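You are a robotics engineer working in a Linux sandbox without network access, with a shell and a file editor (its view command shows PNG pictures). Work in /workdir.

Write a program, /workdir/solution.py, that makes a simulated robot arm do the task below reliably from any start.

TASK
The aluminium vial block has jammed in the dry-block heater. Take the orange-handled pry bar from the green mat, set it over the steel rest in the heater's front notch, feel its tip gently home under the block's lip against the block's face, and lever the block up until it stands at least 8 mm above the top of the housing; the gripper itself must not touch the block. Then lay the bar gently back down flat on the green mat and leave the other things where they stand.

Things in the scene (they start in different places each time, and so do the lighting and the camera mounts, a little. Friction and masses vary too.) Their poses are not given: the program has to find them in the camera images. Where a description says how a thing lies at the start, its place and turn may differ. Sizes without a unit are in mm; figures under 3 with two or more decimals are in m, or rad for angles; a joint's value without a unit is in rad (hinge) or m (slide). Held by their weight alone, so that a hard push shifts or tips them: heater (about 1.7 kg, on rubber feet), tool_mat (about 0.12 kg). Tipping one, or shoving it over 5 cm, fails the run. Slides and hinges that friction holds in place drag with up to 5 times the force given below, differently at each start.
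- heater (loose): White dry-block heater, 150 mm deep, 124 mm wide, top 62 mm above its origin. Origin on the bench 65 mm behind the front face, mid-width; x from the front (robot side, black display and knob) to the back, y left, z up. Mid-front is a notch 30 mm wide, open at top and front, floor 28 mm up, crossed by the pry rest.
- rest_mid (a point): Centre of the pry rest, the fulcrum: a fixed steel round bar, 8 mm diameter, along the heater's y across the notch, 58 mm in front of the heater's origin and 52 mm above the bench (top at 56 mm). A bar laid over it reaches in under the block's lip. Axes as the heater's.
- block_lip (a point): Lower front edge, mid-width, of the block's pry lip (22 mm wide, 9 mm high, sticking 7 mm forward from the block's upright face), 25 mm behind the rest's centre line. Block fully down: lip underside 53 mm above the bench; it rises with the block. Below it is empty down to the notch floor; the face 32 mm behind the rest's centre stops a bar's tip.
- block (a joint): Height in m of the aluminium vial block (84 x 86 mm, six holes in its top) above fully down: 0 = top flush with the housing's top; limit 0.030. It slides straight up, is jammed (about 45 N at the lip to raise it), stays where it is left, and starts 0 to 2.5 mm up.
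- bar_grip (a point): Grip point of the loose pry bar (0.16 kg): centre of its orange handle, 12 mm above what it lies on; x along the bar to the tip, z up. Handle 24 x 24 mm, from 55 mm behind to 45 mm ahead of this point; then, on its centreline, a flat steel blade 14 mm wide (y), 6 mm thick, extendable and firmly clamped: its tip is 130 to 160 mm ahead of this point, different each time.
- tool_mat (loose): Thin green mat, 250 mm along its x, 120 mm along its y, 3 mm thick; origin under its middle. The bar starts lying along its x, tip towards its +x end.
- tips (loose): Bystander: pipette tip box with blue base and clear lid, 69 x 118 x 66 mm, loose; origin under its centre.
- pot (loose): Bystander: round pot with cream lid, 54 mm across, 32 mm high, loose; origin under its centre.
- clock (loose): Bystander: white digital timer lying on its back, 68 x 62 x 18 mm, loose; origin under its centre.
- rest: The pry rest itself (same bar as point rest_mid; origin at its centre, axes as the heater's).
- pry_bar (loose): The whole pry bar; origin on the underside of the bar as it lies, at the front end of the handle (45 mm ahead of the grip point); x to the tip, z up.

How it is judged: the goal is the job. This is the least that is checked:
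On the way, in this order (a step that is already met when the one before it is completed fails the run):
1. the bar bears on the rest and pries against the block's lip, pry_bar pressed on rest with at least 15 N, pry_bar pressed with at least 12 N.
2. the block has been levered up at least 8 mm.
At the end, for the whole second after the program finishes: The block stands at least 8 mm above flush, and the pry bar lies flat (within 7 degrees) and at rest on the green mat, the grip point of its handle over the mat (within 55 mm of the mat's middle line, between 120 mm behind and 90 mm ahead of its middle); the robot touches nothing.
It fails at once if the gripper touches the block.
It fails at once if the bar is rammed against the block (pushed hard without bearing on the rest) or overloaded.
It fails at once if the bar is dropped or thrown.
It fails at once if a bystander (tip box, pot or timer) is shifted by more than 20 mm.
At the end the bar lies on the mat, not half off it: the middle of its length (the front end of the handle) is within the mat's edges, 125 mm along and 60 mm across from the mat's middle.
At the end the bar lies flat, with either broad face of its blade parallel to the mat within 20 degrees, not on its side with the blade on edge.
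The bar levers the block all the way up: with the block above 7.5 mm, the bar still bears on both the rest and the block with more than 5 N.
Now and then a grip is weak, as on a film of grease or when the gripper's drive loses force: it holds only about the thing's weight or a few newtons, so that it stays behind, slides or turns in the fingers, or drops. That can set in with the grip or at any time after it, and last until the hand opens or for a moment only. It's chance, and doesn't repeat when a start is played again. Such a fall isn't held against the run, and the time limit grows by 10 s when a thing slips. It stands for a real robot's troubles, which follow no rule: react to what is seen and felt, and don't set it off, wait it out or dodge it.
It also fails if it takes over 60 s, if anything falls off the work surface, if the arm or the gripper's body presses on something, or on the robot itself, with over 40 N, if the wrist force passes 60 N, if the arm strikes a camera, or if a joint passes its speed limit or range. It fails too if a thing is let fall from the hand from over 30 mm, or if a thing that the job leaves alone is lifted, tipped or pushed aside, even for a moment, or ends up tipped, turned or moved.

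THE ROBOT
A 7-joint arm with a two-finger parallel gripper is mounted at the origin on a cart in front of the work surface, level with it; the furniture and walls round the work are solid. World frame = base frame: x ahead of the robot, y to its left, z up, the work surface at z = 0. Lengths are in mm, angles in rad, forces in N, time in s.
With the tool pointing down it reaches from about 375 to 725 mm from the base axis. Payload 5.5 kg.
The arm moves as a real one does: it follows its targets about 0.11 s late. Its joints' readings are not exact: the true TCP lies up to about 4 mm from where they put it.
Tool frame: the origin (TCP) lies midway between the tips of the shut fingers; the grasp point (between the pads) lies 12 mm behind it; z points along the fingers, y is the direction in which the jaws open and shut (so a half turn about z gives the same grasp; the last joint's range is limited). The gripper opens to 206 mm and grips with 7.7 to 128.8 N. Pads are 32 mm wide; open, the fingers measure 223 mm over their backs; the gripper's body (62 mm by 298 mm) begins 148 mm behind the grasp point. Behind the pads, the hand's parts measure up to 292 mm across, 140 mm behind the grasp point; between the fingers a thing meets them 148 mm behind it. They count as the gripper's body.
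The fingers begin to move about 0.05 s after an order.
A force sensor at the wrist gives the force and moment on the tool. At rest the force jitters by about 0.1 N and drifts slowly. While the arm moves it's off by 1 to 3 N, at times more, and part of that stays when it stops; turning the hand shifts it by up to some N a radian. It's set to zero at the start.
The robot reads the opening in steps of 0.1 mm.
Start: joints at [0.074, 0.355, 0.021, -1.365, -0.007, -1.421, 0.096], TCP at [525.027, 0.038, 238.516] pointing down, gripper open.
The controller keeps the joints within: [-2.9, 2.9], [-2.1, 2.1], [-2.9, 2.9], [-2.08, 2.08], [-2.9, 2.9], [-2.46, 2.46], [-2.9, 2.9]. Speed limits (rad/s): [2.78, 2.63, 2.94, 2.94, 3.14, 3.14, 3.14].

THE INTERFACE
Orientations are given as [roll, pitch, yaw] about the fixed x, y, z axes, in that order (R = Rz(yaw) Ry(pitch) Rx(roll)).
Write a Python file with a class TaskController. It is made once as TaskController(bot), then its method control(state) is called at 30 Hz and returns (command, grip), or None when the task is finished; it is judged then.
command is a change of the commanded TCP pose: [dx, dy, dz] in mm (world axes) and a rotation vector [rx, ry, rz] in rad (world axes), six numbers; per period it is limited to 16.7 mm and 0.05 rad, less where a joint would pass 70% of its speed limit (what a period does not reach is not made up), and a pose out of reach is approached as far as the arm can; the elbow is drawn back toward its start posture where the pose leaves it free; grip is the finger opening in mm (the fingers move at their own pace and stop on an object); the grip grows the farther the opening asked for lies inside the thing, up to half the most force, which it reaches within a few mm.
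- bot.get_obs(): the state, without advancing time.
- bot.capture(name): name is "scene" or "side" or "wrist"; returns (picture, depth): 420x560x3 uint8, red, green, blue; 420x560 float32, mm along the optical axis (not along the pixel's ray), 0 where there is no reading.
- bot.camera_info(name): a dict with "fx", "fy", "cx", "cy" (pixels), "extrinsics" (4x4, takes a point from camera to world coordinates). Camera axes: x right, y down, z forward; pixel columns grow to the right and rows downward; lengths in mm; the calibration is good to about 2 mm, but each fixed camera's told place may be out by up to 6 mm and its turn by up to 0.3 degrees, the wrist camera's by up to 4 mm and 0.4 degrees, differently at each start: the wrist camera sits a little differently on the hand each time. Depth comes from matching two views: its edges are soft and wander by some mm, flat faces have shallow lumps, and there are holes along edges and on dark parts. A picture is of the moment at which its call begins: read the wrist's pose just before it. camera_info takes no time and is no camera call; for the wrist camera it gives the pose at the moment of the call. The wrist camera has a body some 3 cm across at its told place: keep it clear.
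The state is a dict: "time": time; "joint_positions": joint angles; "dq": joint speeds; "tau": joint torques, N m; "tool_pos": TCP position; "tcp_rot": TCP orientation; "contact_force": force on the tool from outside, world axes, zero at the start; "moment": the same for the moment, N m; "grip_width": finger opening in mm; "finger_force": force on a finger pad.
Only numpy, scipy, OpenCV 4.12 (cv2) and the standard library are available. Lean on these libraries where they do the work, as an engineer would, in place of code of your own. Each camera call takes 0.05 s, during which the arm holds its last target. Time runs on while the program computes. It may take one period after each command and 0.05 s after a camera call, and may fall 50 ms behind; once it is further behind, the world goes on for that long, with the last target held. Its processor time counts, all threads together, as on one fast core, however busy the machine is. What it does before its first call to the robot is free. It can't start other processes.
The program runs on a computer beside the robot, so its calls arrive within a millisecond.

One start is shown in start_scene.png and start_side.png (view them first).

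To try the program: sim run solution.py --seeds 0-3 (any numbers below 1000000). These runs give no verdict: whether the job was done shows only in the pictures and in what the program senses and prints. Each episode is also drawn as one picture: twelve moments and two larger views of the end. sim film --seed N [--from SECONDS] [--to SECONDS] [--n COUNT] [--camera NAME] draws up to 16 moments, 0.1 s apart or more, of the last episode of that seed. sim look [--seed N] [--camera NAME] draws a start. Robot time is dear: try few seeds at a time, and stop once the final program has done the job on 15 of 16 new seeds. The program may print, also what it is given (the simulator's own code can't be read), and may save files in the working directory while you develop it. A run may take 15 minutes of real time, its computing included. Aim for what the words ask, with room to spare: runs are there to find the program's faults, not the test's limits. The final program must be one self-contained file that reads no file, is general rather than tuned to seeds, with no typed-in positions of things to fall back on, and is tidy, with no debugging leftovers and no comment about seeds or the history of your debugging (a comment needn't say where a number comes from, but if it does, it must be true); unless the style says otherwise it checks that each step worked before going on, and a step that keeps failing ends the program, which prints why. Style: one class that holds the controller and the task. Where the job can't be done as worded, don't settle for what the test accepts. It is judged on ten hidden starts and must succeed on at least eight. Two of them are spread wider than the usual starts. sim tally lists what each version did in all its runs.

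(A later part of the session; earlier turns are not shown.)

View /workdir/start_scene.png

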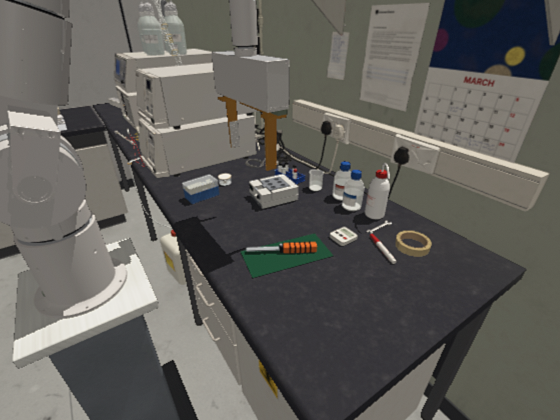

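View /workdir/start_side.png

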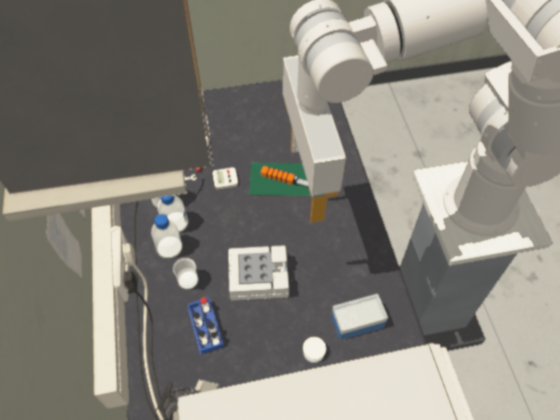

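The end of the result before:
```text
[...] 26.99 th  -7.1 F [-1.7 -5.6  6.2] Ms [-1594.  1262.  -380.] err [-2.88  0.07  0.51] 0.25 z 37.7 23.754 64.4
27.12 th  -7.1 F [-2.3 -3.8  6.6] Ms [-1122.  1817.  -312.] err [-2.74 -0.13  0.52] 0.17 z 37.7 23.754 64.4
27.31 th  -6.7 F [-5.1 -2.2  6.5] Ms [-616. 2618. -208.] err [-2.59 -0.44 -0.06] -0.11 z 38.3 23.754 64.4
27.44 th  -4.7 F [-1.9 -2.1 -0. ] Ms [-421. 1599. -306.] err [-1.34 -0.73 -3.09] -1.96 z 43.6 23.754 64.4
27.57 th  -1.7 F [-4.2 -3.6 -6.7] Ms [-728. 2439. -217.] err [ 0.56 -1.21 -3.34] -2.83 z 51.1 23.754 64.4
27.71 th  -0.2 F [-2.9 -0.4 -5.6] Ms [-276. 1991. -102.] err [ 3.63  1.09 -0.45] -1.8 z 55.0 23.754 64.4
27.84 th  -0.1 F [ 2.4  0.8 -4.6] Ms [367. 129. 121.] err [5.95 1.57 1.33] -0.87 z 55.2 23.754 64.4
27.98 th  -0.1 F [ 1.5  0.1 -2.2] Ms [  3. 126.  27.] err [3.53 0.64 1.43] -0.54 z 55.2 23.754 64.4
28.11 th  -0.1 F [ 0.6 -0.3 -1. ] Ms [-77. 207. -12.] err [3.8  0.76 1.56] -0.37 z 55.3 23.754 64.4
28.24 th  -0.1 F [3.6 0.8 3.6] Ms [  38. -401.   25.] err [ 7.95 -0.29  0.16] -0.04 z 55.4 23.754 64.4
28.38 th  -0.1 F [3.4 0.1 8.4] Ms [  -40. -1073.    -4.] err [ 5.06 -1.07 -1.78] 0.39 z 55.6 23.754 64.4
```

```bash
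cd /workdir; sim film --seed 2 --from 21 --to 29 --n 12 --camera wrist; cat > dev/pc.py <<'E'
import sys; sys.path.insert(0,'/workdir/dev')
from off import *
from u import hm,cloud
log,pics,msg=pickle.load(open(f'/workdir/dev/logs/{sys.argv[1]}.pkl','rb'))
print([(i,p[0],round(p[4]['time'],1)) for i,p in enumerate(pics)])
I=[np.vstack([pics[int(i)][1][...,::-1],hm(cloud(*pics[int(i)][2:4])[...,2],pics[int(i)][2]>0,40,85)]) for i in sys.argv[2:]]
cv2.imwrite('/workdir/m.png',np.hstack(I))
E
python3 dev/pc.py 21452_208 6 7 8; sim film --seed 2 --from 21 --to 29 --n 6 --camera scene
```

View /workdir/m.png

```text
picture: /workdir/pics/part_0_2.png
[(0, 'scene', 0.0), (1, 'side', 0.1), (2, 'wrist', 0.1), (3, 'wrist', 1.7), (4, 'wrist', 5.7), (5, 'wrist', 9.3), (6, 'wrist', 13.8), (7, 'wrist', 27.2), (8, 'wrist', 29.9), (9, 'wrist', 30.0), (10, 'wrist', 36.7)]
picture: /workdir/pics/part_1_2.png
```

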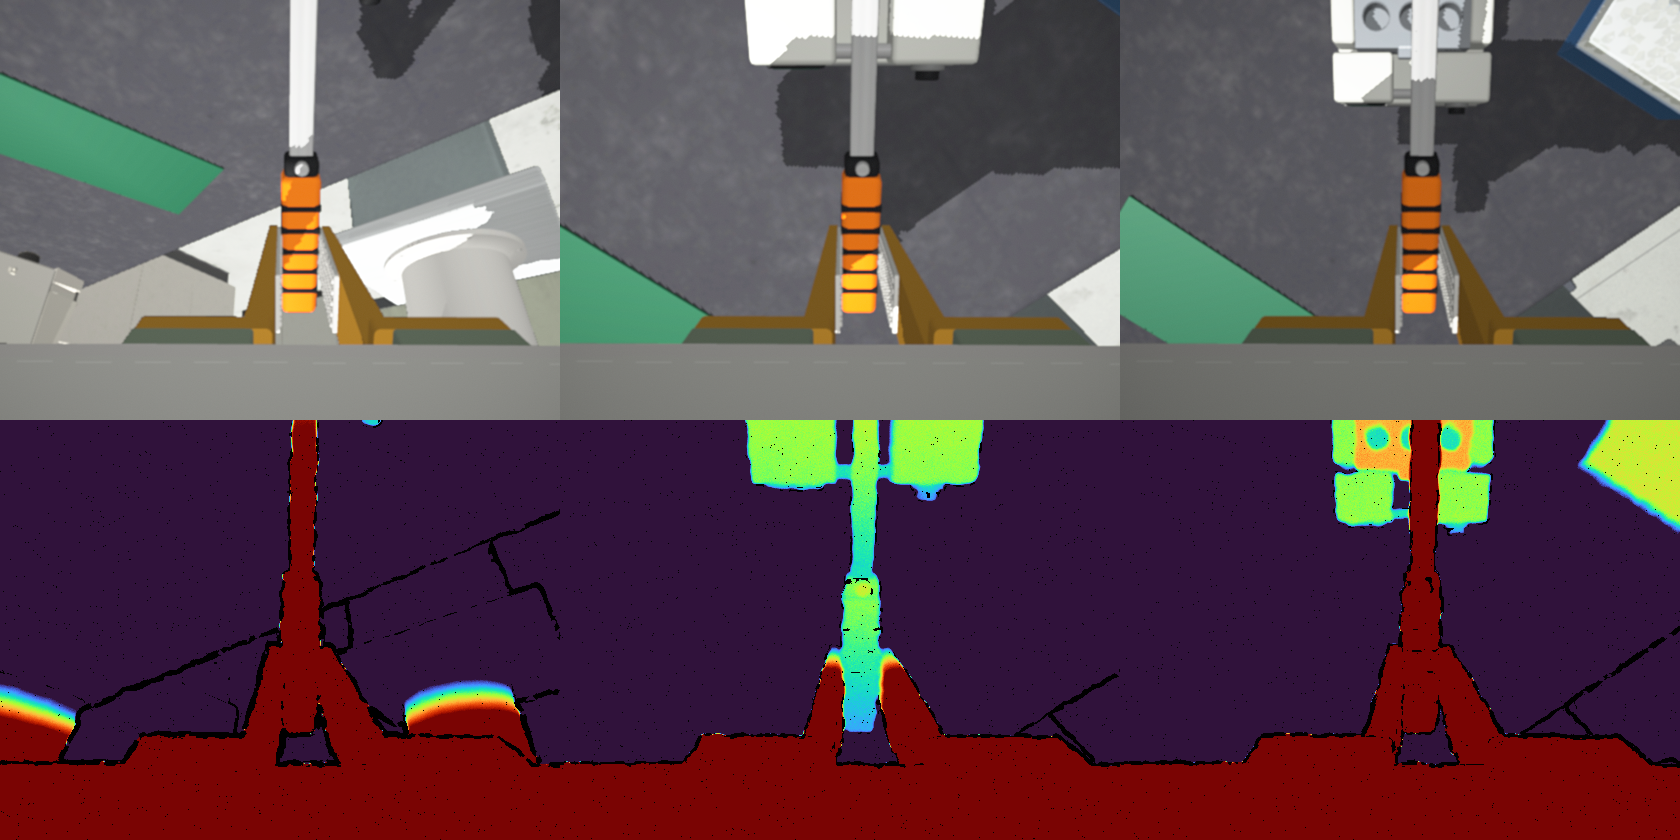

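```bash
cd /workdir; cat > dev/a.py <<'E'
import sys; sys.path.insert(0,'/workdir/dev')
from off import *
log,pics,msg=pickle.load(open(f'/workdir/dev/logs/{sys.argv[1]}.pkl','rb'))
b=B(); b.st=log[0][0]; c=TaskController(b)
c.heater=SimpleNamespace(origin=np.array([577.3,-117.27,0.08]),yaw=-0.6665)
for i in (3,7,8):
    b.set(*pics[i]); v=c.capture('wrist'); Q=c.in_heater_frame(v.points); x,y,z=Q.T
    def pl(m):
        A=np.c_[x[m]+58,y[m],np.ones(m.sum())]; k=np.linalg.lstsq(A,z[m],rcond=None)[0]; return k[0]/DEG,k[1]/DEG,k[2],m.sum()
    print(i,'cheek',np.array(pl((abs(x+45)<12)&(abs(abs(y)-39)<17)&(abs(z-62)<6))),'bench',np.array(pl((abs(z)<6)&~v.green&(abs(x+58)<150)&(abs(y)<150))))
    m=(abs(abs(y)-45)<10)&(abs(z-62)<4); print(' front',np.percentile(x[m],0.3))
    if i==7:
        print(' blade',np.array(pl((abs(x+65)<25)&(abs(y)<4)&(abs(z-60)<8))), 'hand',c.in_heater_frame(v.hand[:3]),v.hand[4]/DEG)
        for y0 in np.arange(-20,20,2): print(y0,np.median(z[(abs(x+75)<5)&(abs(y-y0)<1)]).round(1) if ((abs(x+75)<5)&(abs(y-y0)<1)).any() else '',end=' | ')
E
python3 dev/a.py 21452_208
```

View /workdir/pics/part_1_2.png

```text
3 cheek [  -0.68   -0.11   62.13 2000.  ] bench [   -0.32    -0.1     -0.01 51145.  ]
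 front -62.935699713137055
7 cheek [   2.88   -0.28   61.43 5548.  ] bench [   -0.3     -0.16    -0.21 82953.  ]
 front -67.45755300233914
 blade [   6.98   -2.27   61.12 1498.  ] hand [-181.56   -0.03   37.77] 4.720422703252815
-20 -0.3 | -18 -0.2 | -16 0.8 | -14 11.3 | -12 30.0 | -10 43.1 | -8 55.2 | -6 58.9 | -4 59.2 | -2 59.2 | 0 59.1 | 2 59.1 | 4 57.5 | 6 6.5 | 8 0.1 | 10 -0.2 | 12 0.0 | 14 -0.1 | 16 -0.0 | 18 -0.1 | 8 cheek [  -0.06   -0.04   61.49 2754.  ] bench [   -0.32    -0.15    -0.42 55465.  ]
 front -58.47078115330289
```

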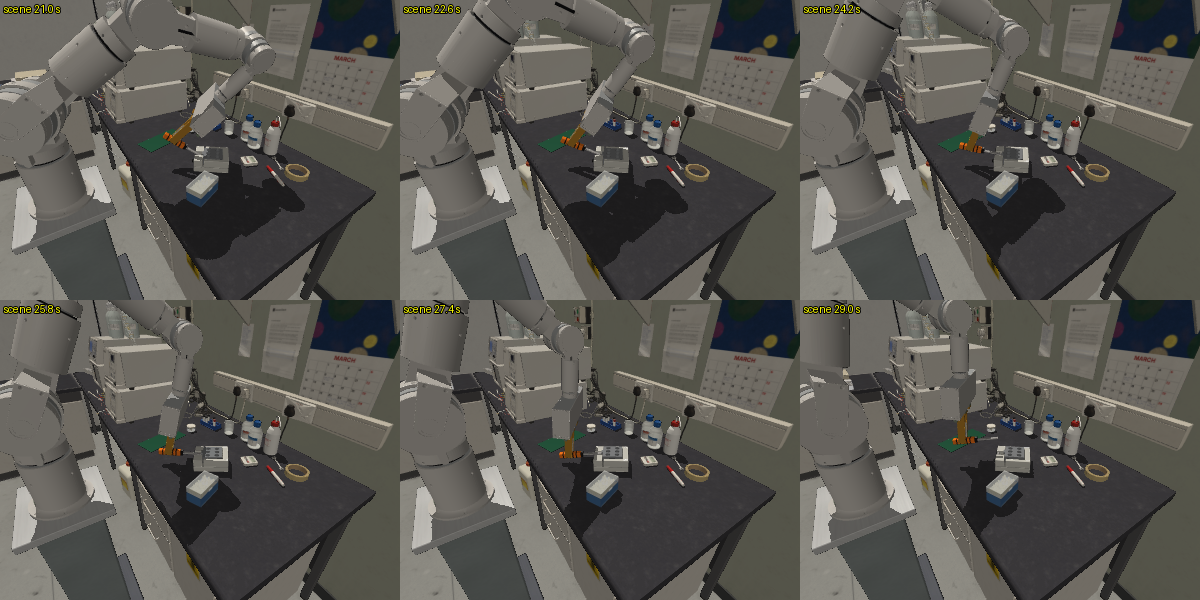

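```bash
cd /workdir; python3 - <<'E'
s=open('solution.py').read()
head=s[:s.index('DT = 1 / 30')]
vision=s[s.index('    # ---------------------------------------------------------------- vision'):s.index('    def fit_bar(')]
body='''DT = 1 / 30
DEG = np.pi / 180
FLIP = Rotation.from_euler("x", np.pi)
UP = np.array([0, 0, 1.0, 0, 0, 0])

# Arm and hand
SHOULDER_HEIGHT = 333.0
WRIST_TO_TCP = 469.0
WRIST_REACH = (430.0, 815.0)    # least and greatest distance from shoulder to wrist
SENSOR_TO_TCP = 299.0
HAND_MOMENT = 2340.0            # N mm, of the hand's weight about the sensor when held level
BODY_OUTLINE = np.array([[x, y, z] for x in (-31, 31) for y in (-149, -75, 75, 149)
                         for z in (160, 260)], float)
TURNING_RADIUS = 180.0
OPEN, SHUT = 50.0, 0.0

# Heater, in its own frame
HEATER_TOP = 62.0
REST = np.array([-58.0, 0.0, 52.0])
REST_TO_FACE = 32.0
SAFE_COUPLE = 650.0             # N mm that the heater's weight resists with room to spare

# Bar, from its grip point
BAR_WEIGHT = 1.57
BAR_BALANCE = 35.0

# Task
ENTRY_PITCH = 31 * DEG          # steep enough for the tip to pass under the lip
ENTRY_REACH = 13.0              # puts the tip between rest and lip
END_PITCH = -7 * DEG
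RAISED = 9.3                    # block height taken as done: the 8 mm asked for and a margin
CARRY_CLEARANCE = 90.0
LOOK_HEIGHT = 135.0


class TaskController:
    def __init__(self, bot):
        self.bot = bot
        self.state = bot.get_obs()
        self.pose = np.zeros(6)
        self.pose = self.measured_pose()
        self.grip = self.state["grip_width"]
        self.zero = np.zeros(6)
        self.views = []         # the latest pictures of the whole bench
        self.tall = self.heater = self.mat = None
        self.length = None      # of the bar, from grip point to tip
        self.held = None        # the bar in the hand's frame, None when the hand is empty
        self.secure = True      # False once the bar has moved in the fingers
        self.block = 0.0
        self.end_pitch = END_PITCH
        self.steps = self.task()

    def control(self, state):
        self.state = state
        try:
            return next(self.steps), self.grip
        except StopIteration:
            return None
        except RuntimeError as reason:
            self.say(f"giving up: {reason}")
            return None

    def say(self, text):
        print(f"{self.state['time']:5.1f} s  {text}")

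    # ------------------------------------------------------------------ task

    def task(self):
        self.survey()
        yield from self.inspect_heater()
        for _ in range(16):
            if self.held is None:
                bar = yield from self.find_bar()
                if self.block >= RAISED and self.lies_on_mat(bar):
                    self.say(f"done: block {self.block:.1f} mm up, bar flat on the mat")
                    return
                yield from self.pick_up(bar)
            elif self.block < RAISED and self.secure:
                yield from self.pry()
            else:
                yield from self.lay_down()
        raise RuntimeError(f"too many tries; the block is {self.block:.1f} mm up")

    def survey(self):
        """Rough places of the heater, the mat and anything tall."""
        self.views = [self.capture(name) for name in ("scene", "side", "wrist")]
        self.map_tall_things(self.views[:2])
        self.find_mat(self.views)
        points = np.vstack([v.points for v in self.views])
        z = points[:, 2]
        xy, yaw = self.match_rectangle(points[abs(z - HEATER_TOP) < 9], points[z < 12], 150, 124)
        self.heater = SimpleNamespace(origin=np.r_[xy, 0] - 10 * self.heading(yaw), yaw=yaw)

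    def inspect_heater(self):
        """Measure the heater and the block from straight above."""
        self.grip = 150.0
        for _ in range(3):
            yaw = np.clip(self.heater.yaw, -1, 1)
            xy = self.heater.origin[:2] - 70 * self.heading(yaw)[:2]
            yield from self.go_to(np.r_[xy, 160, yaw, 0, 0])
            if self.measure_heater(self.capture("wrist")):
                return
        raise RuntimeError("cannot make out the heater")

    def find_bar(self):
        """Bring the wrist camera over the loose bar and measure it."""
        self.grip = OPEN + 20
        spot = self.spot_bar(self.views) if self.views else None
        for _ in range(4):
            if spot is None:
                yield from self.go_to(self.pose + UP * max(LOOK_HEIGHT - self.pose[2], 0))
                spot = self.spot_bar([self.capture(name) for name in ("scene", "side", "wrist")])
            if spot is None:
                yield from self.go_to(self.unwound(np.r_[520, 0, 260, 0, 0, 0]))
                continue
            xy, yaw = spot
            over = np.r_[self.clear_of_tall_things(xy), LOOK_HEIGHT, yaw, 0, 0]
            over[:2] *= max(1, 385 / np.hypot(*over[:2]))
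            yield from self.go_to(self.unwound(over))
            view = self.capture("wrist")
            bar = self.fit_loose_bar(view)
            if bar and abs(self.wrap(bar.yaw - yaw)) < 0.6:
                if self.views:
                    self.find_mat(self.views + [view])
                    self.views = []
                self.length = self.length or np.clip(bar.length, 130, 160)
                return bar
            spot = (bar.grip[:2], bar.yaw) if bar else None
        raise RuntimeError("cannot find the bar")

    def lies_on_mat(self, bar):
        ends = bar.grip[:2] + np.outer([-45, 100], self.heading(bar.yaw)[:2]) - self.mat.centre
        ends = ends @ Rotation.from_euler("z", self.mat.yaw).as_matrix()[:2, :2]
        return (abs(ends) < [125, 48]).all() and abs(bar.pitch) < 4 * DEG and not bar.on_edge

    def pick_up(self, bar):
        """Grip the handle and raise the bar a little to see that it comes along."""
        self.grip = OPEN
        grasp = self.plan_grasp(bar)
        yield from self.go_to(grasp + 28 * UP, pause=0.1)
        if not (yield from self.move(grasp, speed=70, ramp=0.3, stop_force=8)):
            yield from self.move(self.measured_pose() + 2 * UP, ramp=0.15)
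        yield from self.wait(0.1)
        yield from self.close_hand()
        if self.held is None:
            yield from self.let_go()
            return
        reach = self.tip_in_notch()
        if reach is not None:
            yield from self.back_out(reach)
        yield from self.move(self.pose + 25 * UP, ramp=0.3)
        yield from self.wait(0.15)
        if not self.check_grip() and self.held is not None and reach is None:
            yield from self.set_down_here()

    def plan_grasp(self, bar):
        """Hand pose on the handle: pitched so that both it and the pry stroke are within
        reach, and rolled no more than keeps the gripper's body off tall things."""
        def grasp(lean, roll):
            pose = np.r_[bar.grip, bar.yaw, bar.pitch + lean, roll]
            pose[2] += -8.5 + 16 * abs(np.sin(pose[4])) + (OPEN / 2 + 8) * abs(np.sin(roll))
            return pose

        def margin(lean):
            held = SimpleNamespace(grip=np.array([0, 0, 7.0]), pitch=-lean)
            poses = [grasp(lean, 0)]
            if self.block < RAISED:
                poses += [self.pry_pose(ENTRY_PITCH, ENTRY_REACH, 20, held=held),
                          self.pry_pose(END_PITCH, ENTRY_REACH, 0, held=held)]
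            return min(25, *(self.reach_margin(pose) for pose in poses))

        lean = max(np.array(sorted(range(-20, 21, 2), key=abs)) * DEG, key=margin)
        pose = max((grasp(lean, roll * DEG) for roll in sorted(range(-16, 17, 2), key=abs)),
                   key=lambda pose: min(self.body_clearance(pose), 14))
        pose[3] = self.pose[3] + self.wrap(pose[3] - self.pose[3])
        self.say(f"gripping the bar; reach to spare {margin(lean):.0f} mm")
        return pose

    def close_hand(self):
        self.grip = SHUT
        for _ in range(30):
            yield from self.wait(DT)
            if self.state["finger_force"] > 50:
                break
        yield from self.wait(0.1)
        self.held, self.secure = self.see_held_bar(), True

    def let_go(self):
        self.grip, self.held = OPEN, None
        yield from self.wait(0.35)
        yield from self.move(self.pose + 35 * UP, ramp=0.3)

    def check_grip(self):
        """Look at the bar in the hand; True if it is still where it was and firmly held."""
        before, self.held = self.held, self.see_held_bar()
        if self.held is None:
            self.say("the bar is out of the hand")
            self.grip = OPEN
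            return False
        turn = abs(self.held.pitch - before.pitch)
        slide = np.linalg.norm(self.held.grip - before.grip)
        if turn > 4 * DEG or slide > 5 or self.state["finger_force"] < 30:
            self.say(f"weak grip: the bar turned {turn / DEG:.0f} degrees and slid {slide:.0f} mm")
            self.secure = False
            return False
        return True

    def carry(self, goal):
        """Take the bar, clear of everything on the bench, to above `goal`."""
        up = np.r_[self.clear_of_tall_things(self.pose[:2]), self.pose[2:5], 0]
        over = np.r_[self.clear_of_tall_things(goal[:2]), goal[2:5], 0]
        for pose in (up, over):
            pose[2] += max(CARRY_CLEARANCE - self.lowest_point(pose), 0)
        yield from self.move(up, ramp=0.3)
        yield from self.go_to(over)

    def lowest_point(self, pose):
        """Height of the lowest corner of the held bar, or of the fingers."""
        corners = [[-55, 0, -12], [45, 0, -12], [self.length, 0, -3]]
        corners = self.held.grip + Rotation.from_euler("y", self.held.pitch).apply(corners)
        return pose[2] + min(self.rotation(pose).apply(corners)[:, 2].min(), 0)

    # ---------------------------------------------------------------- prying

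    def rest_centre(self):
        return self.heater.origin + Rotation.from_euler("z", self.heater.yaw).apply(REST)

    def pry_pose(self, pitch, reach, gap=0.0, side=0.0, held=None):
        """Hand pose with the blade `gap` off the rest and its tip `reach` beyond it."""
        held = held or self.held
        bar = Rotation.from_euler("ZY", [self.heater.yaw, pitch])
        pose = np.r_[0, 0, 0, self.heater.yaw, pitch - held.pitch, 0]
        pose[:3] = (self.rest_centre() + bar.apply([reach - self.length, side, 7 + gap])
                    - self.rotation(pose).apply(held.grip))
        return pose

    def blade_state(self, pose):
        """The inverse of pry_pose: [pitch, reach, gap, side] for a hand pose."""
        pitch = pose[4] + self.held.pitch
        grip = pose[:3] + self.rotation(pose).apply(self.held.grip) - self.rest_centre()
        x, y, z = Rotation.from_euler("ZY", [pose[3], pitch]).inv().apply(grip)
        return np.array([pitch, x + self.length, z - 7, y])

    def tip_in_notch(self):
        """How far the held bar reaches beyond the rest, if it lies in the notch."""
        _, reach, gap, side = self.blade_state(self.pose)
        return reach if 0 < reach < 45 and abs(gap) < 8 and abs(side) < 15 else None

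    def pry(self):
        yield from self.carry(self.pry_pose(ENTRY_PITCH, ENTRY_REACH))
        if not self.check_grip():
            return
        if (yield from self.seat_bar()):
            for _ in range(3):
                finished = yield from self.lever()
                firm = self.check_grip()
                yield from self.unload()
                if self.held is None or (finished and firm):
                    break
                yield from self.regrip_in_notch()
                if self.held is None:
                    break
        if self.held is not None:
            yield from self.back_out(self.blade_state(self.pose)[1])
        yield from self.inspect_block()

    def seat_bar(self):
        """Lower the blade onto the rest, then slide it in until the tip meets the block's face."""
        start = self.pry_pose(ENTRY_PITCH, ENTRY_REACH)
        yield from self.go_to(start + 8 * UP, ramp=0.4, pause=0.35)
        yield from self.tare()
        while self.bar_load().normal < 1.5:
            if self.pose[2] < start[2] - 9:
                return self.fail("the blade did not meet the rest")
            yield self.step(self.pose - 8 * DT * UP)
        if not self.check_grip():
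            return False
        blade = self.blade_state(self.measured_pose())
        self.heater.origin[2] += blade[2] / np.cos(blade[0])
        blade = self.blade_state(self.measured_pose())
        blade[2] -= 0.2

        home = (REST_TO_FACE - 10 * np.sin(blade[0])) / np.cos(blade[0])
        drag = []
        while True:
            load = self.bar_load()
            drag.append(load.resistance)
            if len(drag) > 12 and drag[-1] - np.median(drag[-12:-3]) > 1.5 and blade[1] > home - 10:
                break
            if drag[-1] > 7 or blade[1] > home + 9:
                return self.fail("the tip did not find the block's face")
            blade[1] += (12 if blade[1] < home - 7 else 5) * DT
            blade[2] += np.clip(0.6 * (load.normal - 2.5), -3, 3) * DT
            yield self.step(self.pry_pose(*blade))

        # Touching both rest and face locates the rest better than the camera did.
        touch = self.measured_pose()
        yield self.step(self.pry_pose(blade[0], blade[1] - 1, *blade[2:]))
        if not self.check_grip():
            return False
        pitch, reach, gap, _ = self.blade_state(touch)
        if reach < home - 6.5:
            return self.fail("the tip stopped short of the block's face")
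        self.heater.origin += Rotation.from_euler("ZY", [touch[3], pitch]).apply([reach - home, 0, gap])
        self.say(f"tip home, {reach - home:+.1f} mm from where it was expected")
        yield from self.move(self.pry_pose(blade[0], home - 2, -0.3, blade[3]), ramp=0.15)
        return True

    def fail(self, reason):
        self.say(reason)
        self.check_grip()
        return False

    def comply(self, blade, load, press, push):
        """Shift the blade's target so that it presses on the rest with `press`, pushes the
        heater backwards with `push` and bears nothing sideways."""
        errors = [push - load.push, load.normal - press, load.side]
        blade[1:] += np.clip(np.multiply([0.8, 0.6, 0.5], errors), -5, 5) * DT

    def lever(self):
        """Turn the bar about the rest; False if the stroke had to be broken off.

        The couple that raises the block would also lift the heater's rear feet, so the
        bar pushes the heater backwards at rest height in step with that couple.
        """
        blade = self.blade_state(self.pose)
        start = blade.copy()
        couple = peak = rate = 0.0
        while blade[0] > self.end_pitch:
            load = self.bar_load()
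            couple += 0.4 * (load.couple - couple)
            peak = max(peak, couple)
            press = max(2.5, couple / (self.length - 30))
            push = np.clip(max(couple / 150, (couple - SAFE_COUPLE) / 56), 0, 0.5 * (17 + press))
            if couple < 250:
                push = min(load.push, 1)
            self.comply(blade, load, press, push)
            blade[1] = min(blade[1], start[1] + 8)
            lagging = np.clip((push - load.push - 1.5) / 3, 0, 0.8)
            rate += 0.25 * ((12 if blade[0] > 23 * DEG else 8 * (1 - lagging)) * DEG - rate)
            blade[0] -= rate * DT
            yield self.step(self.pry_pose(*blade))
            if couple > 3500 or load.normal > 35:
                yield from self.unload()
                raise RuntimeError("the block does not give way")
            if abs(blade[2] - start[2]) > 9 or self.state["grip_width"] < 18:
                return False
        yield from self.wait(0.15)
        self.say(f"levered with up to {peak / 1000:.2f} N m")
        return couple > 0.5 * peak

    def unload(self):
        """Turn the bar back until its tip no longer bears on the lip."""
        if self.held is None:
            return
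        blade = self.blade_state(self.pose)
        stop = blade[0] + 9 * DEG
        while blade[0] < stop:
            load = self.bar_load()
            self.comply(blade, load, max(2, load.couple / (self.length - 30)), 0)
            blade[0] += 12 * DEG * DT
            yield self.step(self.pry_pose(*blade))

    def regrip_in_notch(self):
        yield from self.wait(0.1)

    def back_out(self, reach):
        """Draw the bar back along its length until the tip is clear of the lip."""
        blade = self.blade_state(self.pose)
        axis = Rotation.from_euler("ZY", [self.pose[3], blade[0]]).apply([1, 0, 0])
        yield from self.move(self.pose - np.r_[axis, 0, 0, 0] * max(reach - ENTRY_REACH, 0), speed=40, ramp=0.25)

    def inspect_block(self):
        """Rise in front of the heater and measure the block."""
        pose = self.pose + UP * max(CARRY_CLEARANCE - self.pose[2], 25)
        yield from self.move(pose, ramp=0.25)
        if self.held is not None:
            self.check_grip()
        for height in (125, 170):
            pose = np.r_[self.rest_centre()[:2] - 70 * self.heading(self.heater.yaw)[:2], height, self.heater.yaw, 0, 0]
            if self.held is not None:
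                pose[2] += max(CARRY_CLEARANCE - self.lowest_point(pose), 0)
            yield from self.go_to(pose, ramp=0.4, pause=0.15)
            if self.measure_heater(self.capture("wrist")):
                if self.held is not None:
                    self.check_grip()
                return
        raise RuntimeError("cannot see the block")

    # ----------------------------------------------------------- laying down

    def lay_down(self):
        yield from self.carry(self.plan_laying())
        self.check_grip()
        if self.held is None:
            return
        goal = self.plan_laying()
        yield from self.go_to(goal + 9 * UP, ramp=0.5)
        yield from self.set_down_here()

    def plan_laying(self):
        """Hand pose at which the bar touches down along the middle of the mat."""
        held = self.held
        hand_pitch = np.clip(-held.pitch, -22 * DEG, 30 * DEG)
        pitch = hand_pitch + held.pitch
        options = []
        for yaw in (self.mat.yaw, self.mat.yaw + np.pi):
            for across in (0, -12, 12, -24, 24):
                for along in (0, -15, 15):
                    ahead = along + (self.length + 55) / 2 - self.length * np.cos(pitch)
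                    grip = np.r_[self.mat.centre, 0] + Rotation.from_euler("z", yaw).apply([ahead, across, 0])
                    pose = self.unwound(np.r_[grip, yaw, hand_pitch, 0])
                    pose[:3] -= self.rotation(pose).apply(held.grip)
                    pose[2] += 3 - self.lowest_point(pose)
                    room = min(self.reach_margin(pose), 10) + 3 * min(self.body_clearance(pose), 14)
                    options.append((room - 0.1 * (abs(across) + abs(along)) - abs(pose[3] - self.pose[3]), pose))
        return max(options, key=lambda option: option[0])[1]

    def set_down_here(self):
        """Lower the bar until it is felt to land, tip it flat if it hangs, and let go."""
        pitch = self.pose[4] + self.held.pitch
        yield from self.move(self.pose - UP * max(self.lowest_point(self.pose) - 12, 0), ramp=0.3)
        yield from self.wait(0.15)
        yield from self.tare()
        hanging = pitch > 5 * DEG
        while self.wrench()[0][2] < (1.2 if hanging else 2.5) and self.lowest_point(self.pose) > -4:
            yield self.step(self.pose - 12 * DT * UP)
        if hanging:
            self.grip = self.state["grip_width"] - 0.5
            arm = self.length + self.held.grip[0]
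            pivot = self.pose + arm * np.r_[np.cos(pitch) * self.heading(self.pose[3]), 0, 0, 0]
            floor = 7 + 16 * abs(np.sin(self.pose[4]))
            drop = self.pose[2] - floor
            for angle in np.linspace(pitch, 0, max(round(pitch / (30 * DEG * DT)), 6)):
                pose = pivot - arm * np.r_[np.cos(angle) * self.heading(self.pose[3]), 0, 0, 0]
                pose[2] = floor + drop * np.sin(angle) / np.sin(pitch)
                yield self.step(pose)
                if self.wrench()[0][2] > 12:
                    break
            yield from self.wait(0.15)
        yield from self.let_go()

    # ---------------------------------------------------------------- motion

    @staticmethod
    def wrap(angle):
        return (angle + np.pi) % (2 * np.pi) - np.pi

    @staticmethod
    def heading(yaw):
        return np.array([np.cos(yaw), np.sin(yaw), 0.0])

    @staticmethod
    def rotation(pose):
        return Rotation.from_euler("ZYX", pose[3:6])

    def measured_pose(self):
        angles = (Rotation.from_euler("xyz", self.state["tcp_rot"]) * FLIP).as_euler("ZYX")
        angles[0] = self.pose[3] + self.wrap(angles[0] - self.pose[3])
        return np.r_[self.state["tool_pos"], angles]

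    def unwound(self, pose):
        """The same pose with the yaw that turns the last joint least."""
        middle = np.arctan2(pose[1], pose[0]) + 5 * DEG
        return np.r_[pose[:3], middle + self.wrap(pose[3] - middle), pose[4:]]

    def reach_margin(self, pose):
        wrist = pose[:3] + self.rotation(pose).apply([0, 0, WRIST_TO_TCP])
        distance = np.linalg.norm(wrist - [0, 0, SHOULDER_HEIGHT])
        return min(distance - WRIST_REACH[0], WRIST_REACH[1] - distance)

    def step(self, pose):
        """The command that takes the target to `pose`."""
        turn = (self.rotation(pose) * self.rotation(self.pose).inv()).as_rotvec()
        command = np.r_[pose[:3] - self.pose[:3], turn]
        self.pose = np.array(pose, float)
        return command

    def wait(self, seconds):
        for _ in range(round(seconds / DT)):
            yield np.zeros(6)

    def move(self, goal, speed=330.0, ramp=0.6, stop_force=None):
        """A smooth straight move; False if it stopped on feeling `stop_force`."""
        start, change = self.pose.copy(), goal - self.pose
        if np.linalg.norm(change[:3]) < 0.3 and np.linalg.norm(change[3:]) < 0.1 * DEG:
            return True
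        seconds = max(np.linalg.norm(change[:3]) / speed, np.linalg.norm(change[3:]) / 1.4, ramp)
        rate = np.convolve(np.ones(int(np.ceil(seconds / DT))), np.hanning(round(ramp / DT) + 2)[1:-1])
        before = self.state["contact_force"]
        for share in np.cumsum(rate) / rate.sum():
            yield self.step(start + share * change)
            force = np.linalg.norm(self.state["contact_force"] - before)
            if stop_force and force > stop_force:
                return False
            if force > 30:
                raise RuntimeError("the hand ran into something")
        return True

    def go_to(self, goal, ramp=0.6, pause=0.25):
        """Move and come to rest, making up for whatever the arm's limits left out."""
        for _ in range(2):
            yield from self.move(goal, ramp=ramp)
            yield from self.wait(pause)
            if self.arrived():
                return
            yield from self.wait(0.3)
            if self.arrived():
                return
            self.say(f"off target by {self.measured_pose() - self.pose}")
            self.pose, ramp = self.measured_pose(), 0.3

    def arrived(self):
        error = self.measured_pose() - self.pose
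        return np.linalg.norm(error[:3]) < 4 and np.linalg.norm(error[3:]) < 1 * DEG

    # ----------------------------------------------------------------- touch

    def raw_wrench(self):
        """Force and moment (N mm) at the sensor, less the moments of hand's and bar's weight."""
        hand = self.rotation(self.measured_pose())
        weights = np.array([0, 0, -HAND_MOMENT])
        if self.held is not None:
            balance = self.held.grip + Rotation.from_euler("y", self.held.pitch).apply([BAR_BALANCE, 0, 0])
            weights = weights + BAR_WEIGHT * (balance - [0, 0, SENSOR_TO_TCP])
        moment = 1000 * self.state["moment"] - np.cross(hand.apply(weights), [0, 0, -1])
        return np.r_[self.state["contact_force"], moment]

    def tare(self):
        samples = []
        for _ in range(4):
            samples.append(self.raw_wrench())
            yield np.zeros(6)
        self.zero = np.mean(samples, axis=0)

    def wrench(self):
        """Force and moment at the sensor since the last tare."""
        return np.split(self.raw_wrench() - self.zero, 2)

    def bar_load(self):
        """What the heater does to the held bar."""
        force, moment = self.wrench()
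        pose = self.measured_pose()
        to_bar = Rotation.from_euler("ZY", [pose[3], pose[4] + self.held.pitch]).inv()
        arm = to_bar.apply(self.rest_centre() - pose[:3] - self.rotation(pose).apply([0, 0, SENSOR_TO_TCP]))
        push = -force @ self.heading(pose[3])
        force, moment = to_bar.apply(force), to_bar.apply(moment)
        return SimpleNamespace(
            push=push, normal=force[2], side=-moment[0] / arm[2],
            resistance=-(moment[1] + arm[0] * force[2]) / (arm[2] + 7),
            couple=(moment - np.cross(arm, force))[1])

'''
vision=vision.replace('''    def fit_heater(self, view):
        """Refine the heater's pose by fitting the outline of its top to a wrist view."""
''','''    def measure_heater(self, view):
        """Update the heater's pose and the block's height from a wrist view; False if unclear."""
        if not self.fit_heater(view):
            return False
        height = self.block_height(view)
        if height is None:
            return False
        self.block = height
        x, y, _ = self.heater.origin
        self.say(f"heater at ({x:.1f}, {y:.1f}), turned {self.heater.yaw / DEG:.1f} degrees; block {height:.1f} mm up")
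        return True

    def fit_heater(self, view):
        """Fit the outline of the heater's top to a wrist view; False if it does not fit."""
''').replace('''        level = np.percentile(points[abs(points[:, 2] - HEATER_TOP) < 9, 2], 30)
''','''        tops = points[abs(points[:, 2] - HEATER_TOP) < 9, 2]
        if len(tops) < 500:
            return False
        level = np.percentile(tops, 30)
''').replace('''        self.heater.origin[2] += np.median(z[cheeks]) - HEATER_TOP
        self.heater.misfit = misfit(best)
''','''        if misfit(best) > 0.25 or cheeks.sum() < 100:
            return False
        self.heater.origin[2] += np.median(z[cheeks]) - HEATER_TOP
        return True
''')
a=vision.index('    @staticmethod\n    def bench_plane'); b=vision.index('    @staticmethod\n    def along_rays'); vision=vision[:a]+vision[b:]
tail='''    def fit_bar(self, points, eye, orange):
        """Fit the bar to points in a frame whose x-z plane nearly holds its centreline."""
        close = (abs(points[:, 1]) < 30) & (np.linalg.norm(points, axis=1) < 240)
        points, orange = points[close], orange[close]
        orange &= (abs(points[:, 1]) < 7) & (np.linalg.norm(points, axis=1) < 105)
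        top = points[orange]
        near = np.ones(len(top), bool)
        for tolerance in (8, 4, 2, 1.5):
            if near.sum() < 100:
                return None
            centre = top[near].mean(axis=0) * [1, 0, 1]
            x, z = np.linalg.svd((top[near] - centre)[:, ::2], full_matrices=False)[2][0]
            pitch = (np.arctan2(-z, x) + 60 * DEG) % np.pi - 60 * DEG
            axes = Rotation.from_euler("y", pitch).as_matrix()
            near = abs((top - centre) @ axes[:, 2]) < tolerance
        local, eye = (points - centre) @ axes, (eye - centre) @ axes
        handle = self.along_rays(local[orange & (abs(local[:, 2]) < 5)], eye, 0)
        grip_x = np.percentile(handle[:, 0], 99.5) - 44.5
        bar = SimpleNamespace(grip=centre + axes @ [grip_x, 0, -12], pitch=pitch, blade_points=0)

        x, y, z = (local - [grip_x, 0, 0]).T
        stem = (x > 66) & (x < 110) & (abs(y) < 12) & (abs(z + 8) < 5)
        if stem.sum() < 40:
            return bar
        middle = np.median(y[stem])
        level = np.median(z[stem & (abs(y - middle) < 4)])
        blade = local[(abs(z - level) < 4.5) & (x > 66) & (x < 175) & (abs(y - middle) < 11)]
        blade = self.along_rays(blade, eye, level) - [grip_x, 0, 0]
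        left, right = np.percentile(blade[blade[:, 0] < 110, 1], [5, 95])
        bar.blade_points, bar.blade_y = stem.sum(), (left + right) / 2
        bar.on_edge = right - left < 8
        bar.length = np.percentile(blade[abs(blade[:, 1] - bar.blade_y) < 5, 0], 99) + 0.8
        return bar

    def fit_loose_bar(self, view):
        """Grip point, yaw, pitch and length of the loose bar from a wrist view, or None."""
        spot = self.spot_bar([view])
        if spot is None:
            return None
        centre = np.r_[spot[0], np.median(self.handle_points([view])[:, 2])]
        near = (view.local[:, 2] < -15) & (np.linalg.norm(view.points - centre, axis=1) < 240)

        def fit(origin, yaw):
            axes = Rotation.from_euler("z", yaw).as_matrix()
            points, eye = (view.points[near] - origin) @ axes, (view.eye - origin) @ axes
            bar = self.fit_bar(points, eye, view.orange[near])
            if bar is None or not bar.blade_points:
                return None
            x, y, z = ((points - bar.grip) @ Rotation.from_euler("y", bar.pitch).as_matrix()).T
            top = (abs(x + 5) < 45) & (abs(y) < 20) & (abs(z - 12) < 4)
            bar.grip[1] = np.percentile(y[top], [5, 95]).mean()
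            bar.yaw = self.wrap(yaw + (bar.blade_y - bar.grip[1]) / 93)
            bar.grip = origin + axes @ bar.grip
            return bar

        bars = [bar for bar in (fit(centre, spot[1]), fit(centre, spot[1] + np.pi)) if bar]
        if not bars:
            return None
        bar = max(bars, key=lambda bar: bar.blade_points)
        return fit(bar.grip, bar.yaw)

    def see_held_bar(self):
        """The bar's grip point and pitch in the hand's frame, or None if it is not in the fingers."""
        if not 18 < self.state["grip_width"] < 36:
            return None
        view = self.capture("wrist")
        eye = self.rotation(view.hand).inv().apply(view.eye - view.hand[:3])
        bar = self.fit_bar(view.local, eye, view.orange & (view.local[:, 2] < 80))
        if bar is not None and bar.blade_points:
            bar.grip[1] = bar.blade_y
        return bar
'''
open('solution.py','w').write(head+body+vision+tail)
E
cat > dev/tilt.py <<'E'

_B2=TaskController
class TaskController(_B2):
    _n=0
    def _tilt(s):
        v=s.capture('wrist'); x,y,z=s.in_heater_frame(v.points).T
        def pl(m):
            if m.sum()<200: return np.nan
            A=np.c_[x[m]+58,y[m],np.ones(m.sum())]; return np.linalg.lstsq(A,z[m],rcond=None)[0][0]/DEG
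        m=(abs(abs(y)-45)<10)&(abs(z-62)<5)
        f=np.percentile(x[m],0.3) if m.sum()>50 else np.nan
        return pl((x>f+6)&(x<f+30)&(abs(abs(y)-39)<17)&(abs(z-62)<7))-pl((abs(z)<8)&~v.green&(abs(x+100)<100)&(abs(y)<100)),f
    def comply(s,blade,load,press,push):
        s._n+=1
        if s._n%6==0:
            t=s._tilt() if s._n%24==0 and TILT else (np.nan,np.nan)
            print('   %.1f th %.1f r %.1f g %.1f s %.1f | M %.0f n %.1f/%.1f push %.1f/%.1f side %.1f tilt %.1f front %.1f'%(s.state['time'],blade[0]/DEG,*blade[1:],load.couple,load.normal,press,load.push,push,load.side,*t))
        super().comply(blade,load,press,push)
TILT=True
E
bash dev/run.sh 2 dev/tilt.py
```

```text
seed 2: ran (38.17 s, 0.43 s of it while the program computed)
  peaks (forces smoothed over 0.04 s; joint_speed as a share of its limit): {'wrist_N': 18.16, 'joint_speed': 0.5}
  printed:
      1.8 s  heater at (577.2, -117.0), turned -38.2 degrees; block 2.0 mm up
      5.7 s  gripping the bar; reach to spare 25 mm
     18.3 s  tip home, +1.5 mm from where it was expected
       18.8 th 29.7 r 29.3 g 0.1 s 0.3 | M 55 n 6.5/2.5 push -2.6/-2.6 side -0.8 tilt nan front nan
       19.0 th 27.5 r 29.3 g 0.3 s 0.2 | M 41 n 0.8/2.5 push -0.8/-0.8 side 0.1 tilt nan front nan
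       19.2 th 25.2 r 29.3 g 0.1 s 0.2 | M 68 n 0.4/2.5 push -0.2/-0.2 side 0.1 tilt nan front nan
       19.4 th 22.8 r 29.3 g -0.2 s 0.2 | M 134 n -0.4/2.5 push -0.4/-0.4 side 0.0 tilt -0.4 front -64.5
       19.6 th 20.8 r 29.3 g -0.5 s 0.2 | M 526 n 0.6/2.6 push -0.6/2.0 side -0.2 tilt nan front nan
       19.8 th 19.3 r 29.4 g -0.7 s 0.2 | M 123 n 0.3/2.5 push -0.3/-0.3 side -0.0 tilt nan front nan
       20.0 th 17.7 r 29.4 g -1.0 s 0.2 | M 64 n 0.3/2.5 push 0.3/0.3 side -0.0 tilt nan front nan
       20.2 th 16.1 r 29.4 g -1.3 s 0.2 | M 95 n -0.2/2.5 push -0.0/-0.0 side 0.0 tilt -0.1 front -64.9
       20.5 th 14.5 r 29.4 g -1.6 s 0.2 | M 183 n 0.3/2.5 push 3.8/1.0 side -1.1 tilt nan front nan
       20.7 th 12.9 r 29.4 g -1.8 s 0.2 | M 432 n 1.8/3.0 push -1.8/2.3 side 0.9 tilt nan front nan
       20.9 th 12.2 r 30.3 g -2.1 s 0.3 | M 777 n 2.3/6.0 push -2.8/4.5 side 0.0 tilt nan front nan
       21.1 th 11.7 r 31.0 g -2.3 s 0.2 | M 991 n 9.9/8.3 push 5.9/6.3 side -0.1 tilt 0.1 front -64.9
       21.3 th 10.4 r 30.9 g -2.0 s 0.2 | M 1185 n 12.8/9.8 push 9.1/8.4 side -0.6 tilt nan front nan
       21.5 th 9.2 r 31.4 g -1.9 s 0.2 | M 1248 n 9.3/11.1 push 4.0/10.9 side 0.4 tilt nan front nan
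       21.7 th 8.6 r 32.1 g -2.1 s 0.2 | M 1265 n 10.4/10.7 push 7.0/10.0 side -0.5 tilt nan front nan
       21.9 th 7.7 r 32.5 g -2.1 s 0.1 | M 1418 n 13.5/12.6 push 12.1/13.9 side -0.4 tilt -0.1 front -65.0
       22.2 th 6.8 r 32.9 g -2.0 s 0.1 | M 1310 n 13.2/11.9 push 13.1/12.6 side -0.4 tilt nan front nan
       22.4 th 5.4 r 33.0 g -1.9 s 0.1 | M 1529 n 12.8/12.5 push 10.8/13.7 side -0.1 tilt nan front nan
       22.6 th 4.1 r 33.4 g -1.9 s 0.1 | M 1535 n 11.0/12.3 push 9.3/13.4 side -0.1 tilt nan front nan
       22.8 th 3.1 r 33.8 g -2.0 s 0.1 | M 1240 n 12.1/11.0 push 12.2/10.7 side -0.3 tilt 0.0 front -64.4
       23.0 th 1.6 r 33.6 g -2.0 s 0.0 | M 1344 n 10.4/11.5 push 10.2/11.6 side -0.9 tilt nan front nan
       23.2 th 0.3 r 34.1 g -2.1 s 0.0 | M 1444 n 9.5/12.3 push 5.8/13.3 side 0.2 tilt nan front nan
       23.4 th -0.2 r 34.9 g -2.4 s -0.0 | M 1356 n 10.7/11.5 push 10.0/11.8 side -0.5 tilt nan front nan
       23.6 th -1.3 r 35.2 g -2.5 s -0.1 | M 1441 n 11.4/12.7 push 10.1/14.2 side -0.4 tilt -0.0 front -61.9
       23.9 th -1.9 r 36.1 g -2.7 s -0.1 | M 1393 n 10.7/12.5 push 10.0/13.7 side -0.6 tilt nan front nan
       24.1 th -2.8 r 36.4 g -2.7 s -0.1 | M 1409 n 12.0/12.2 push 10.9/13.2 side -0.6 tilt nan front nan
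       24.3 th -3.6 r 37.1 g -2.8 s -0.1 | M 1367 n 10.6/12.3 push 7.3/13.4 side 0.4 tilt nan front nan
       24.5 th -4.3 r 37.3 g -3.0 s -0.1 | M 1392 n 11.7/11.8 push 11.6/12.4 side -0.6 tilt 0.0 front -60.9
       24.7 th -5.3 r 37.3 g -3.1 s -0.2 | M 1437 n 10.2/12.4 push 9.7/13.6 side -0.6 tilt nan front nan
       24.9 th -6.0 r 37.3 g -3.3 s -0.2 | M 1323 n 10.2/11.7 push 7.2/12.0 side -0.3 tilt nan front nan
       25.1 th -6.4 r 37.3 g -3.5 s -0.3 | M 1383 n 10.3/12.0 push 7.0/12.7 side -0.9 tilt nan front nan
       25.3 th -6.8 r 37.3 g -3.6 s -0.3 | M 1498 n 11.5/12.7 push 8.6/14.2 side -0.6 tilt 0.2 front -60.3
     25.6 s  levered with up to 1.45 N m
       25.8 th -5.9 r 36.8 g -4.3 s -0.2 | M 1253 n 10.6/11.0 push 7.7/0.0 side 0.2 tilt nan front nan
       26.0 th -3.5 r 36.2 g -4.7 s 0.1 | M 507 n -6.0/4.5 push 4.3/0.0 side 0.5 tilt nan front nan
       26.2 th -1.1 r 35.5 g -5.6 s 0.1 | M 111 n -2.5/2.0 push 4.9/0.0 side 1.5 tilt nan front nan
       26.4 th 1.3 r 34.6 g -5.8 s 0.2 | M -173 n 2.6/2.0 push 5.3/0.0 side 1.2 tilt 0.2 front -58.5
     28.7 s  heater at (583.0, -122.2), turned -38.4 degrees; block 10.7 mm up
     36.7 s  done: block 10.7 mm up, bar flat on the mat
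    log 21749_349
seed 2 drawn, picture: /workdir/pics/film_7_2.png
1 run
```

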